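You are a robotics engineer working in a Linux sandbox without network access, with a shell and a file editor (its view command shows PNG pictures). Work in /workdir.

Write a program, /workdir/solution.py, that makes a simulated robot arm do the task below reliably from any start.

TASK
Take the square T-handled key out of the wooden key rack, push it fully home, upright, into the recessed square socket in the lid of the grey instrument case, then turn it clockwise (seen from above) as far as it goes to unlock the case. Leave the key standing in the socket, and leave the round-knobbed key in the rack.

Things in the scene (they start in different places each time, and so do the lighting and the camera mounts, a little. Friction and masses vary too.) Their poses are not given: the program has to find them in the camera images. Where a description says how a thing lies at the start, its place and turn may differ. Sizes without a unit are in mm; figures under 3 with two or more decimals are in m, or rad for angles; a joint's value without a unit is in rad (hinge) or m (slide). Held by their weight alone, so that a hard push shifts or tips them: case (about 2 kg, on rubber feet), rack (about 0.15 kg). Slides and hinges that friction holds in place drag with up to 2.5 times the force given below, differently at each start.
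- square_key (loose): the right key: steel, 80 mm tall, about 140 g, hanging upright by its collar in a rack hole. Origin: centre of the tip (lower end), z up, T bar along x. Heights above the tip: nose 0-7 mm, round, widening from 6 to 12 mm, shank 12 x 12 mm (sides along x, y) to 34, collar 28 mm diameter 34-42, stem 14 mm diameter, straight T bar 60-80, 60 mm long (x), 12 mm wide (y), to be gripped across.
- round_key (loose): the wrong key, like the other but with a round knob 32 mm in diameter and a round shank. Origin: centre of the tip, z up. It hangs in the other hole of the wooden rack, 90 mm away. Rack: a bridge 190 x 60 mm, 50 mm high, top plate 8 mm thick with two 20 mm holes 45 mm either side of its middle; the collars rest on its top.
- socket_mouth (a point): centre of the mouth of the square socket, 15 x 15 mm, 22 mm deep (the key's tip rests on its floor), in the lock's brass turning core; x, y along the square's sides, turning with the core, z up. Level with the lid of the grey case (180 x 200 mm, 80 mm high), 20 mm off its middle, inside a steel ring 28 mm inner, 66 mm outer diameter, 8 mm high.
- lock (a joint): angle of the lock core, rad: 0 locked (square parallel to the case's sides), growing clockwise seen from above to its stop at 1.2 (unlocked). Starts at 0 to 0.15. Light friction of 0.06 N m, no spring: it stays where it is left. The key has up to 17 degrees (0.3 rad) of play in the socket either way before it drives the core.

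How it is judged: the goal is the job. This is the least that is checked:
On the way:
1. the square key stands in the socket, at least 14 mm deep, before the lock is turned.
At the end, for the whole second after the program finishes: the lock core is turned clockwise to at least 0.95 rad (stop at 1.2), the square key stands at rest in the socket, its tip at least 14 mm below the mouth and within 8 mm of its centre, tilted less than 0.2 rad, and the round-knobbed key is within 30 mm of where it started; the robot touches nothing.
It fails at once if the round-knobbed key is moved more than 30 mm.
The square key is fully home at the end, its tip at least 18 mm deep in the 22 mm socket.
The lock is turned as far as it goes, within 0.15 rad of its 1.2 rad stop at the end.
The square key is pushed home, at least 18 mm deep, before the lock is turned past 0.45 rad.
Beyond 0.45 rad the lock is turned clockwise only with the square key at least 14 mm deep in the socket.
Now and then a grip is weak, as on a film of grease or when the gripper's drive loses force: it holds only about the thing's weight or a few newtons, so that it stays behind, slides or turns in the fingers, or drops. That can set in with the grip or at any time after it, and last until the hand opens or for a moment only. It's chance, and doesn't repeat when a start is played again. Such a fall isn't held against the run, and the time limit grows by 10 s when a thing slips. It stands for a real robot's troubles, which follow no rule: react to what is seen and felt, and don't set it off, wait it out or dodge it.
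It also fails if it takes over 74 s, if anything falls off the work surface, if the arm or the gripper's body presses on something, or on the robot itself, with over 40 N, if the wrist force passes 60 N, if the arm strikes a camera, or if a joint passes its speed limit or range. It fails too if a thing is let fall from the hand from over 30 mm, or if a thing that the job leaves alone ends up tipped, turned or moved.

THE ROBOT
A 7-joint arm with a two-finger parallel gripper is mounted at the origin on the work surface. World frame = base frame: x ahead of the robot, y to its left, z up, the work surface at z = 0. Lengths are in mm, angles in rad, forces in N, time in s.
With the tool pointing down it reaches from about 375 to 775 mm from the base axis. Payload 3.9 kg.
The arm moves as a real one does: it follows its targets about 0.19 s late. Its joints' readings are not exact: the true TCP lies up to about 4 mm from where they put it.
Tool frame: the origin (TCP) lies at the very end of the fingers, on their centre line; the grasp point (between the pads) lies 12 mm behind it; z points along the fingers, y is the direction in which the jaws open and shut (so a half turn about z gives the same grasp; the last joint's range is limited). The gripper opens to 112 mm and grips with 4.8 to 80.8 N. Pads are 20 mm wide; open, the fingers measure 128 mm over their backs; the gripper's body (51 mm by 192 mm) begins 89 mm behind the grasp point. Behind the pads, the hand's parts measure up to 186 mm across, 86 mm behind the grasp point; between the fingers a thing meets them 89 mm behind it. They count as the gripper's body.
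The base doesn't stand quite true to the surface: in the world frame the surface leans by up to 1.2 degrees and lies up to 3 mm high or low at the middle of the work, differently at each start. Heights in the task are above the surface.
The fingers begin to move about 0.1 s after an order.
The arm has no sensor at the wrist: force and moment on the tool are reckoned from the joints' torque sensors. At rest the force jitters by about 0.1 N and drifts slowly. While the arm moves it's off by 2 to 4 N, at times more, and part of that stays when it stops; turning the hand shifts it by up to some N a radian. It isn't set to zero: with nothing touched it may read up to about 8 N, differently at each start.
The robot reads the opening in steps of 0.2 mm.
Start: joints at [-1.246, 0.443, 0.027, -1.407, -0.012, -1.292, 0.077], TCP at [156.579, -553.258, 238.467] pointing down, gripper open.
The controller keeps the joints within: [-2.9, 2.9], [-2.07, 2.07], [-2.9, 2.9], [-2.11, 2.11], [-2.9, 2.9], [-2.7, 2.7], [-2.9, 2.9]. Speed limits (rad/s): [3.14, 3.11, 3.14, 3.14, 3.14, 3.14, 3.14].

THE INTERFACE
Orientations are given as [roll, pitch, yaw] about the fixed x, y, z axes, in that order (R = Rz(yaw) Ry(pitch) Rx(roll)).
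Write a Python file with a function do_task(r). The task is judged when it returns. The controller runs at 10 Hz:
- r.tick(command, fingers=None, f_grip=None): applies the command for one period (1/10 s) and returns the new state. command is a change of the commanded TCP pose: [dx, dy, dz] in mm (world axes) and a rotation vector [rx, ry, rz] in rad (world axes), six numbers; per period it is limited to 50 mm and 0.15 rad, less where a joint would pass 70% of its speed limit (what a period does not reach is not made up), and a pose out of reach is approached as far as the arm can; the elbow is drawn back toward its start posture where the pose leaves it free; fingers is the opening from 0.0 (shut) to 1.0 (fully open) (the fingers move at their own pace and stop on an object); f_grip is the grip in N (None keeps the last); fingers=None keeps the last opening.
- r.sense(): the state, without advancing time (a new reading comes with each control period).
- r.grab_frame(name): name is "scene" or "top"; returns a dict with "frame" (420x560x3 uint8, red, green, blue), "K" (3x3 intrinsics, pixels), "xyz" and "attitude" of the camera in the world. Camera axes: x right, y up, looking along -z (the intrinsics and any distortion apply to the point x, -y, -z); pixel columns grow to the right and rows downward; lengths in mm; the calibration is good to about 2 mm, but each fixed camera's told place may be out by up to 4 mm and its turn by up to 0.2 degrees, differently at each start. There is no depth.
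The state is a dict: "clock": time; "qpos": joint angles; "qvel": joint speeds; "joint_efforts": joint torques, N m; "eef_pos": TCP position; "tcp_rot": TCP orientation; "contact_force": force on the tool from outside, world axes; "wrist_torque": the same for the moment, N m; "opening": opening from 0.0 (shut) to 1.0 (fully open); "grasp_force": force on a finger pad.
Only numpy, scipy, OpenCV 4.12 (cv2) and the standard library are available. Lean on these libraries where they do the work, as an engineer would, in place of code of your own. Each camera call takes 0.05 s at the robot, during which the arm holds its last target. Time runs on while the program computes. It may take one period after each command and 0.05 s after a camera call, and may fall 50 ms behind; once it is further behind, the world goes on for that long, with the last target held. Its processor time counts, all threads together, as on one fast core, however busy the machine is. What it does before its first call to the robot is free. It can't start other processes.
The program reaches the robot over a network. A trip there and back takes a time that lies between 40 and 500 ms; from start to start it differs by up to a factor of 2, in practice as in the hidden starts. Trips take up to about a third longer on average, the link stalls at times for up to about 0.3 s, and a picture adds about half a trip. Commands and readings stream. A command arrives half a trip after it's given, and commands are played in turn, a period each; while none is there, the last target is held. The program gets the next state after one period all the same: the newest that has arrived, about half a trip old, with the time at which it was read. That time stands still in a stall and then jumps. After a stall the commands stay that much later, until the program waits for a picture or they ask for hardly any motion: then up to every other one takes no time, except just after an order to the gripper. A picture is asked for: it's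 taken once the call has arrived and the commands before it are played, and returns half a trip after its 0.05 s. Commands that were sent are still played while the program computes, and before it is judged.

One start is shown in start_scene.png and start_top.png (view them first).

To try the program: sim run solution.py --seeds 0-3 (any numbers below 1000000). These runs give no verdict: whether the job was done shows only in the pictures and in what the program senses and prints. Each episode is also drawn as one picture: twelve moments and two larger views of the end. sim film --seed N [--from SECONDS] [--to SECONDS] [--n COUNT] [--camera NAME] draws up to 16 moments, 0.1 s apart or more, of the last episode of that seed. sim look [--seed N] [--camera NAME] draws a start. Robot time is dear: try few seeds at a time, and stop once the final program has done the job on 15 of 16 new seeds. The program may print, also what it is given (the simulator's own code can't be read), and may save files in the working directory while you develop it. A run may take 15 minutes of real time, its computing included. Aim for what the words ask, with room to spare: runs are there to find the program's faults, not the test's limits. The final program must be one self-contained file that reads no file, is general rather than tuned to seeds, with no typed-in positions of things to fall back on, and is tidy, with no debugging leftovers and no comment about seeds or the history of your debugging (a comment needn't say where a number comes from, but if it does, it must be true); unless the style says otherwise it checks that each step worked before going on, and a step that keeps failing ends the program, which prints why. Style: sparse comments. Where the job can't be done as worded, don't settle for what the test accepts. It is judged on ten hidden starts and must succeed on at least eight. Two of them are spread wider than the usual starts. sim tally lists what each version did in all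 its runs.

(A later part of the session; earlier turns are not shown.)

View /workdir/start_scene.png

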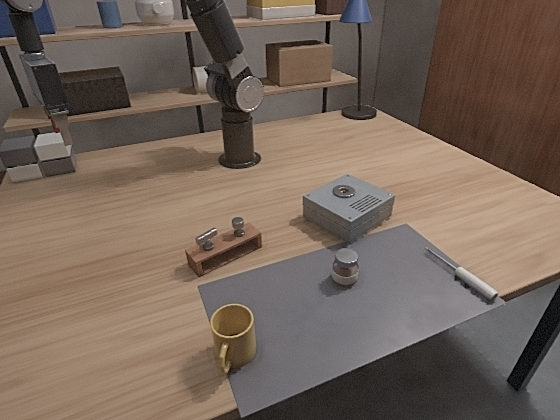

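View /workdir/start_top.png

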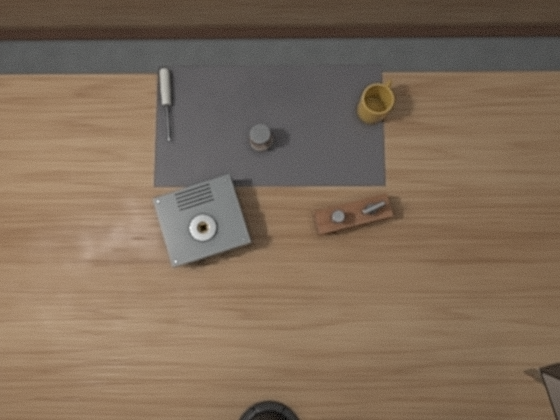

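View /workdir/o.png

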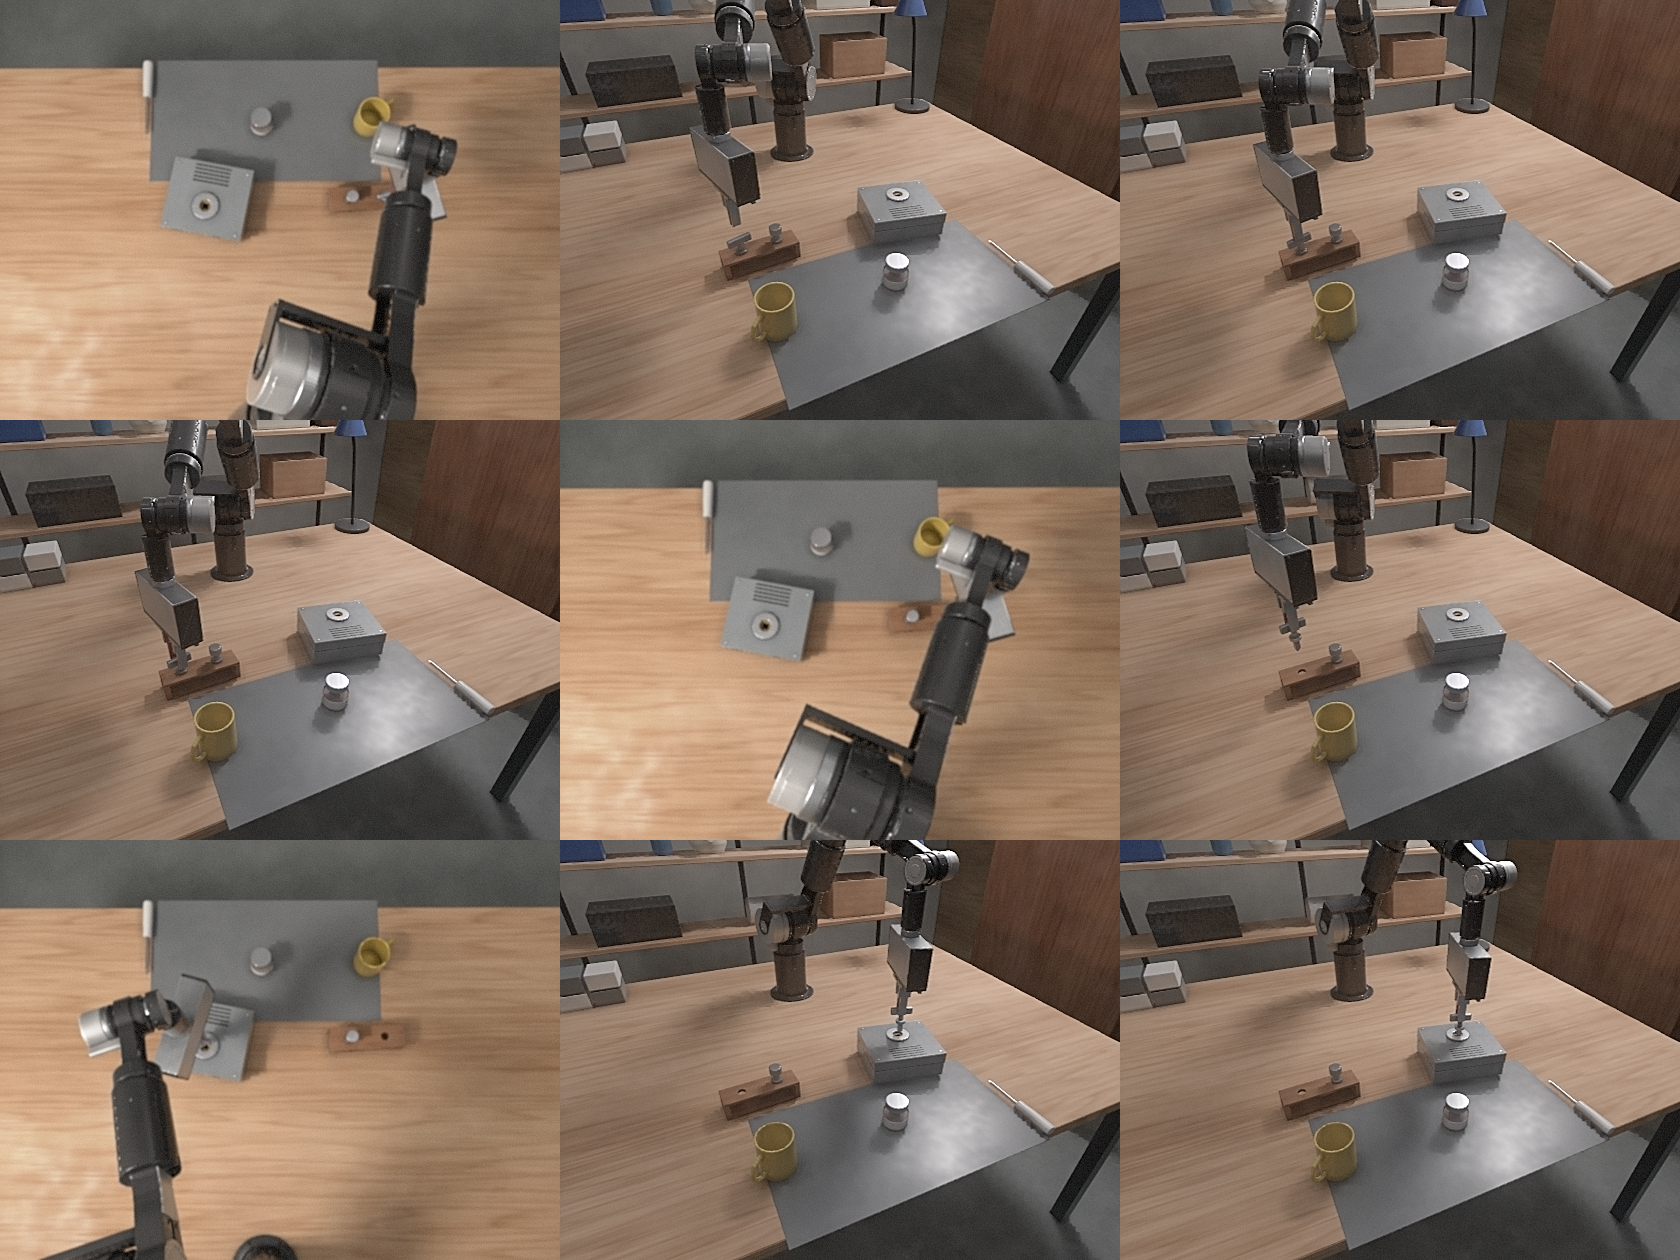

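```bash
cd /workdir; python3 - <<'E'
import pickle,cv2,numpy as np
np.set_printoptions(precision=3,suppress=True,linewidth=200)
t,f=pickle.load(open('/workdir/data/run_6505673470.pkl','rb'))
S=[x[3] for x in t]; g=lambda k:np.array([s[k] for s in S])
c,F,T,E=g('clock'),g('contact_force'),g('wrist_torque'),g('joint_efforts')
for a,b in((1.5,2.6),(6.3,11.8),(13.8,18.1),(20.8,22.4),(26,31.2)):
    m=(c>a)&(c<b); X=np.c_[F[m],np.ones(m.sum())]; A=np.linalg.lstsq(X,T[m],rcond=None)[0]
    print(a,b,S[np.argmax(m)]['tcp_rot'][2]);print(A.T,(T[m]-X@A).std(0),F[m].std(0),E[m].std(0))
for i in np.nonzero((c>30.5)|((c>17)&(c<20.2))|((c>11.5)&(c<13)))[0]: print('%.2f'%c[i],E[i],F[i],T[i])
ims=[cv2.resize(x[2]['frame'][y-50:y+30,u-40:u+40,::-1],None,fx=6,fy=6,interpolation=cv2.INTER_CUBIC) for x,(u,y) in zip([f[5],f[8],f[10],f[11]],[(180,235),(176,222),(340,185),(340,185)])]
cv2.imwrite('o.png',np.hstack(ims))
E
```

View /workdir/o.png

```text
1.5 2.6 -1.2948496378388916
[[-0.004  0.153 -0.002  0.029]
 [-0.155  0.035 -0.055 -0.099]
 [-0.008  0.049  0.008  0.036]] [0.004 0.007 0.002] [0.603 0.145 0.411] [5.605 2.526 3.524 2.803 0.725 0.72  0.251]
6.3 11.8 1.8597161121342514
[[-0.001  0.17  -0.    -0.004]
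 [-0.16  -0.006  0.044 -0.064]
 [-0.    -0.047  0.     0.017]] [0.01  0.012 0.007] [0.634 0.843 0.767] [0.442 1.709 0.489 3.589 0.277 0.571 0.045]
13.8 18.1 1.8598166359103523
[[ 0.012  0.166  0.    -0.031]
 [-0.164  0.001  0.05   0.026]
 [-0.007 -0.043 -0.     0.051]] [0.01  0.012 0.007] [0.456 0.643 0.493] [ 0.409 12.514  0.326  5.142  0.182  0.972  0.037]
20.8 22.4 1.8593151517414328
[[ 0.008  0.158 -0.003 -0.124]
 [-0.167 -0.007  0.052  0.02 ]
 [-0.008 -0.05   0.004  0.002]] [0.01  0.015 0.007] [0.608 0.62  0.974] [6.047 1.735 1.781 0.397 1.408 0.14  0.113]
26 31.2 1.301987620302723
[[ 0.002  0.171  0.027  0.057]
 [-0.172  0.003  0.042  0.09 ]
 [-0.026 -0.042 -0.002 -0.018]] [0.011 0.013 0.005] [0.663 0.713 0.526] [7.958 0.683 0.817 0.465 0.655 0.242 0.096]
11.56 [ 15.623 -27.46   -2.317  17.551   4.287   0.625   0.027] [ -1.995 -10.67   -2.892] [-1.802  0.196  0.512]
11.66 [ 15.589 -27.361  -2.341  17.524   4.258   0.619   0.002] [ -1.985 -10.576  -2.695] [-1.797  0.206  0.513]
11.74 [ 15.633 -27.349  -2.342  17.269   4.313   0.481   0.013] [ -1.56  -10.841  -2.846] [-1.846  0.128  0.524]
11.86 [ 15.432 -27.638  -2.549  17.315   4.221   0.418   0.013] [ -1.25  -10.575  -3.107] [-1.818  0.056  0.518]
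11.96 [ 15.096 -26.596  -2.81   16.496   4.128   0.357   0.02 ] [ -0.878 -10.154  -0.642] [-1.677  0.021  0.515]
12.05 [ 15.097 -25.123  -2.711  16.087   4.148   0.573   0.006] [-1.571 -9.902  1.11 ] [-1.608  0.14   0.518]
12.16 [ 14.872 -23.261  -2.713  15.332   4.141   0.892   0.017] [-1.956 -9.195  4.179] [-1.457  0.267  0.515]
12.25 [ 14.761 -22.153  -2.722  15.036   4.122   1.09   -0.022] [-2.359 -8.802  6.125] [-1.348  0.384  0.508]
12.34 [ 14.627 -20.983  -2.703  14.657   4.098   1.374   0.019] [-2.873 -8.365  8.167] [-1.239  0.501  0.502]
12.46 [ 14.576 -20.012  -2.628  14.311   4.119   1.557  -0.003] [-3.429 -7.964  9.964] [-1.156  0.605  0.511]
12.54 [ 14.505 -19.657  -2.687  14.162   4.117   1.568  -0.015] [-3.307 -7.946 10.462] [-1.133  0.609  0.506]
12.65 [ 14.437 -19.54   -2.744  14.109   4.081   1.581   0.017] [-3.288 -7.787 10.748] [-1.111  0.624  0.497]
12.76 [ 14.451 -19.52   -2.781  14.094   4.061   1.576  -0.028] [-3.327 -7.783 10.87 ] [-1.096  0.619  0.496]
12.86 [ 14.383 -19.506  -2.765  14.072   4.073   1.546   0.02 ] [-3.339 -7.775 10.746] [-1.101  0.623  0.504]
12.96 [ 14.428 -19.467  -2.746  14.057   4.087   1.542   0.023] [-3.27  -7.79  10.872] [-1.112  0.629  0.505]
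17.02 [ 15.479 -27.938  -2.754  14.117   4.261   0.104   0.022] [ -1.029 -10.951  -3.062] [-1.879  0.038  0.531]
17.11 [ 15.403 -27.846  -2.828  15.021   4.229   0.117   0.063] [ -1.06  -10.864  -2.781] [-1.864  0.039  0.53 ]
17.21 [ 15.426 -27.93   -2.835  16.175   4.237   0.153   0.016] [ -1.021 -10.826  -3.   ] [-1.852  0.045  0.524]
17.27 [ 15.521 -27.95   -2.782  16.862   4.285   0.072   0.045] [ -0.998 -10.938  -2.983] [-1.871  0.034  0.54 ]
17.42 [ 15.651 -28.265  -2.692  17.176   4.363   0.062   0.054] [ -1.151 -11.285  -3.213] [-1.925  0.049  0.549]
17.50 [ 16.37  -28.281  -2.033  16.857   4.649   0.053   0.096] [ -1.701 -12.374  -3.55 ] [-2.1    0.109  0.603]
17.61 [ 16.409 -28.718  -2.078  17.39    4.639   0.094   0.113] [ -2.048 -12.046  -4.137] [-2.071  0.133  0.589]
17.73 [ 16.385 -28.87   -2.083  17.472   4.599   0.081   0.096] [ -2.152 -12.017  -4.29 ] [-2.064  0.144  0.589]
17.81 [ 16.364 -28.803  -2.099  17.498   4.564   0.103   0.077] [ -2.168 -11.916  -4.233] [-2.049  0.169  0.579]
17.93 [ 16.337 -28.851  -2.136  17.498   4.534   0.06    0.104] [ -2.135 -11.923  -4.264] [-2.037  0.162  0.584]
18.02 [ 16.276 -28.802  -2.143  17.459   4.548  -0.012   0.085] [ -2.138 -11.939  -4.194] [-2.028  0.141  0.584]
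18.12 [ 16.243 -28.773  -2.179  17.429   4.525  -0.017   0.09 ] [ -1.906 -11.86   -4.074] [-2.032  0.14   0.57 ]
18.20 [ 16.254 -28.805  -2.148  17.427   4.555  -0.044   0.095] [ -1.996 -11.881  -4.203] [-2.031  0.14   0.585]
18.32 [ 16.458 -28.802  -1.971  17.493   4.669  -0.07    0.101] [ -2.809 -12.294  -3.753] [-2.078  0.314  0.599]
18.38 [ 16.703 -28.616  -1.636  17.532   4.722  -0.071   0.1  ] [ -2.939 -12.157  -3.532] [-2.075  0.34   0.586]
18.52 [ 16.802 -28.067  -1.653  17.435   4.986  -0.21    0.102] [ -1.624 -12.515  -4.568] [-2.146  0.125  0.6  ]
18.62 [ 16.55  -27.98   -1.878  17.652   5.076  -0.18    0.09 ] [ -2.12  -12.694  -4.89 ] [-2.176  0.167  0.599]
18.73 [ 16.895 -27.843  -2.049  17.991   4.811  -0.153   0.037] [ -2.511 -12.848  -4.361] [-2.257  0.248  0.606]
18.80 [ 17.053 -27.648  -2.344  18.206   4.867  -0.18    0.014] [ -2.517 -12.974  -4.454] [-2.265  0.25   0.596]
18.92 [ 16.993 -27.235  -2.26   18.189   5.03   -0.346   0.111] [ -2.048 -13.014  -4.389] [-2.277  0.16   0.62 ]
19.00 [ 16.541 -27.12   -1.916  18.423   5.093  -0.428   0.077] [ -1.816 -12.824  -5.239] [-2.154  0.092  0.622]
19.11 [ 16.54  -26.595  -1.912  18.588   4.691  -0.478   0.072] [ -1.591 -12.861  -4.831] [-2.208  0.091  0.611]
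19.22 [ 16.214 -26.306  -2.375  17.667   4.465  -0.418  -0.039] [ -1.645 -11.873  -5.43 ] [-2.035  0.101  0.584]
19.32 [ 16.279 -28.353  -2.229  17.713   4.459  -0.436   0.062] [ -1.648 -12.164  -5.421] [-2.079  0.1    0.582]
19.41 [ 16.257 -28.247  -2.062  17.739   4.491  -0.448   0.078] [ -2.603 -11.406  -0.657] [-1.892  0.227  0.596]
19.52 [ 16.053 -28.356  -2.26   17.544   4.469  -0.532   0.047] [ -2.138 -11.504  -1.187] [-1.922  0.134  0.588]
19.62 [ 15.893 -28.473  -2.418  17.419   4.49   -0.555   0.018] [ -1.835 -11.358  -1.443] [-1.877  0.077  0.591]
19.71 [ 15.817 -28.587  -2.506  17.301   4.526  -0.591   0.006] [ -1.811 -11.247  -1.556] [-1.857  0.056  0.595]
19.82 [ 15.771 -28.747  -2.625  17.282   4.587  -0.614   0.097] [ -1.617 -11.277  -1.859] [-1.849  0.006  0.59 ]
19.89 [ 15.684 -28.868  -2.731  17.24    4.627  -0.637   0.084] [ -1.462 -11.095  -2.063] [-1.824 -0.016  0.589]
20.00 [ 15.503 -29.011  -2.894  17.211   4.595  -0.678   0.123] [ -1.372 -11.176  -2.278] [-1.828 -0.037  0.59 ]
20.12 [ 15.523 -29.09   -2.83   17.226   4.252  -0.732   0.066] [ -1.07  -11.14   -2.429] [-1.856 -0.148  0.576]
30.51 [ -6.129 -22.172   6.796  10.571  -0.096   3.073   0.806] [-3.545 -8.408 -4.887] [-1.518  0.468  0.435]
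30.62 [ -6.005 -22.082   7.021  10.412   0.038   3.029   0.862] [-3.295 -8.546 -4.416] [-1.541  0.435  0.435]
30.72 [ -6.165 -21.916   6.967  10.448   0.074   3.118   0.825] [-3.61  -8.341 -4.222] [-1.502  0.5    0.428]
30.77 [ -6.186 -21.872   6.94   10.498   0.073   3.236   0.867] [-3.824 -8.481 -4.085] [-1.493  0.545  0.441]
30.90 [ -6.081 -21.535   7.164  10.271   0.298   3.24    0.816] [-3.669 -8.637 -3.484] [-1.514  0.554  0.451]
30.99 [ -6.    -21.673   7.279  10.42    0.406   3.273   0.847] [-3.773 -8.871 -3.602] [-1.561  0.572  0.455]
31.10 [ -6.043 -21.617   7.278  10.438   0.477   3.331   0.831] [-3.948 -8.749 -3.454] [-1.541  0.586  0.468]
31.21 [ -5.912 -21.714   7.422  10.364   0.602   3.195   0.84 ] [-3.642 -8.868 -3.7  ] [-1.555  0.534  0.456]
31.27 [ -5.801 -21.799   7.454  10.294   0.713   3.128   0.791] [-3.21  -8.867 -3.917] [-1.574  0.465  0.442]
31.38 [ -5.838 -21.695   7.426  10.284   0.76    3.17    0.833] [-3.55  -8.65  -3.541] [-1.537  0.555  0.445]
31.49 [ -5.736 -21.522   7.491  10.323   0.891   3.35    0.831] [-3.917 -8.821 -3.106] [-1.549  0.64   0.456]
31.60 [ -5.781 -21.305   7.444  10.501   0.932   3.576   0.847] [-4.568 -8.718 -2.689] [-1.498  0.794  0.465]
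31.71 [ -5.742 -20.97    7.386  10.316   0.983   3.638   0.874] [-4.823 -8.484 -2.019] [-1.449  0.871  0.47 ]
31.81 [ -5.617 -20.678   7.425  10.45    1.128   3.882   0.858] [-5.472 -8.512 -1.035] [-1.469  1.039  0.481]
31.82 [ -5.654 -20.594   7.391  10.394   1.105   3.872   0.832] [-5.325 -8.513 -1.015] [-1.433  1.04   0.463]
32.01 [ -5.54  -20.086   7.233  10.093   1.295   4.003   0.799] [-5.738 -8.04   0.005] [-1.32   1.182  0.451]
32.11 [ -5.384 -19.77    7.185  10.11    1.377   4.191   0.824] [-6.154 -8.053  0.709] [-1.318  1.318  0.451]
32.21 [ -5.329 -19.339   7.045  10.248   1.393   4.52    0.827] [-7.037 -8.058  1.773] [-1.295  1.54   0.47 ]
32.30 [ -5.295 -18.749   6.848  10.012   1.432   4.679   0.808] [-7.306 -7.951  2.913] [-1.277  1.65   0.456]
32.41 [ -5.503 -18.278   6.441   9.838   1.337   4.813   0.786] [-8.005 -7.314  4.277] [-1.19   1.787  0.44 ]
32.49 [ -5.473 -18.104   6.506  10.094   1.299   5.091   0.859] [-8.636 -7.673  4.439] [-1.244  1.938  0.461]
32.61 [ -4.902 -17.601   6.88   10.052   1.59    5.293   0.854] [-8.95  -8.647  5.63 ] [-1.409  2.017  0.502]
32.71 [ -4.986 -16.903   6.765   9.816   1.542   5.507   0.857] [-9.33  -8.506  6.799] [-1.399  2.131  0.494]
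32.81 [ -4.983 -16.455   6.787   9.66    1.562   5.647   0.86 ] [-9.809 -8.61   8.52 ] [-1.414  2.257  0.511]
32.89 [ -5.024 -16.133   6.714   9.602   1.544   5.744   0.844] [-10.167  -8.708   9.011] [-1.411  2.322  0.509]
33.01 [ -5.06  -16.025   6.718   9.522   1.52    5.783   0.865] [-10.327  -8.747   9.226] [-1.434  2.353  0.513]
33.11 [ -5.05  -16.033   6.744   9.535   1.504   5.806   0.848] [-10.341  -8.723   9.429] [-1.417  2.354  0.511]
```

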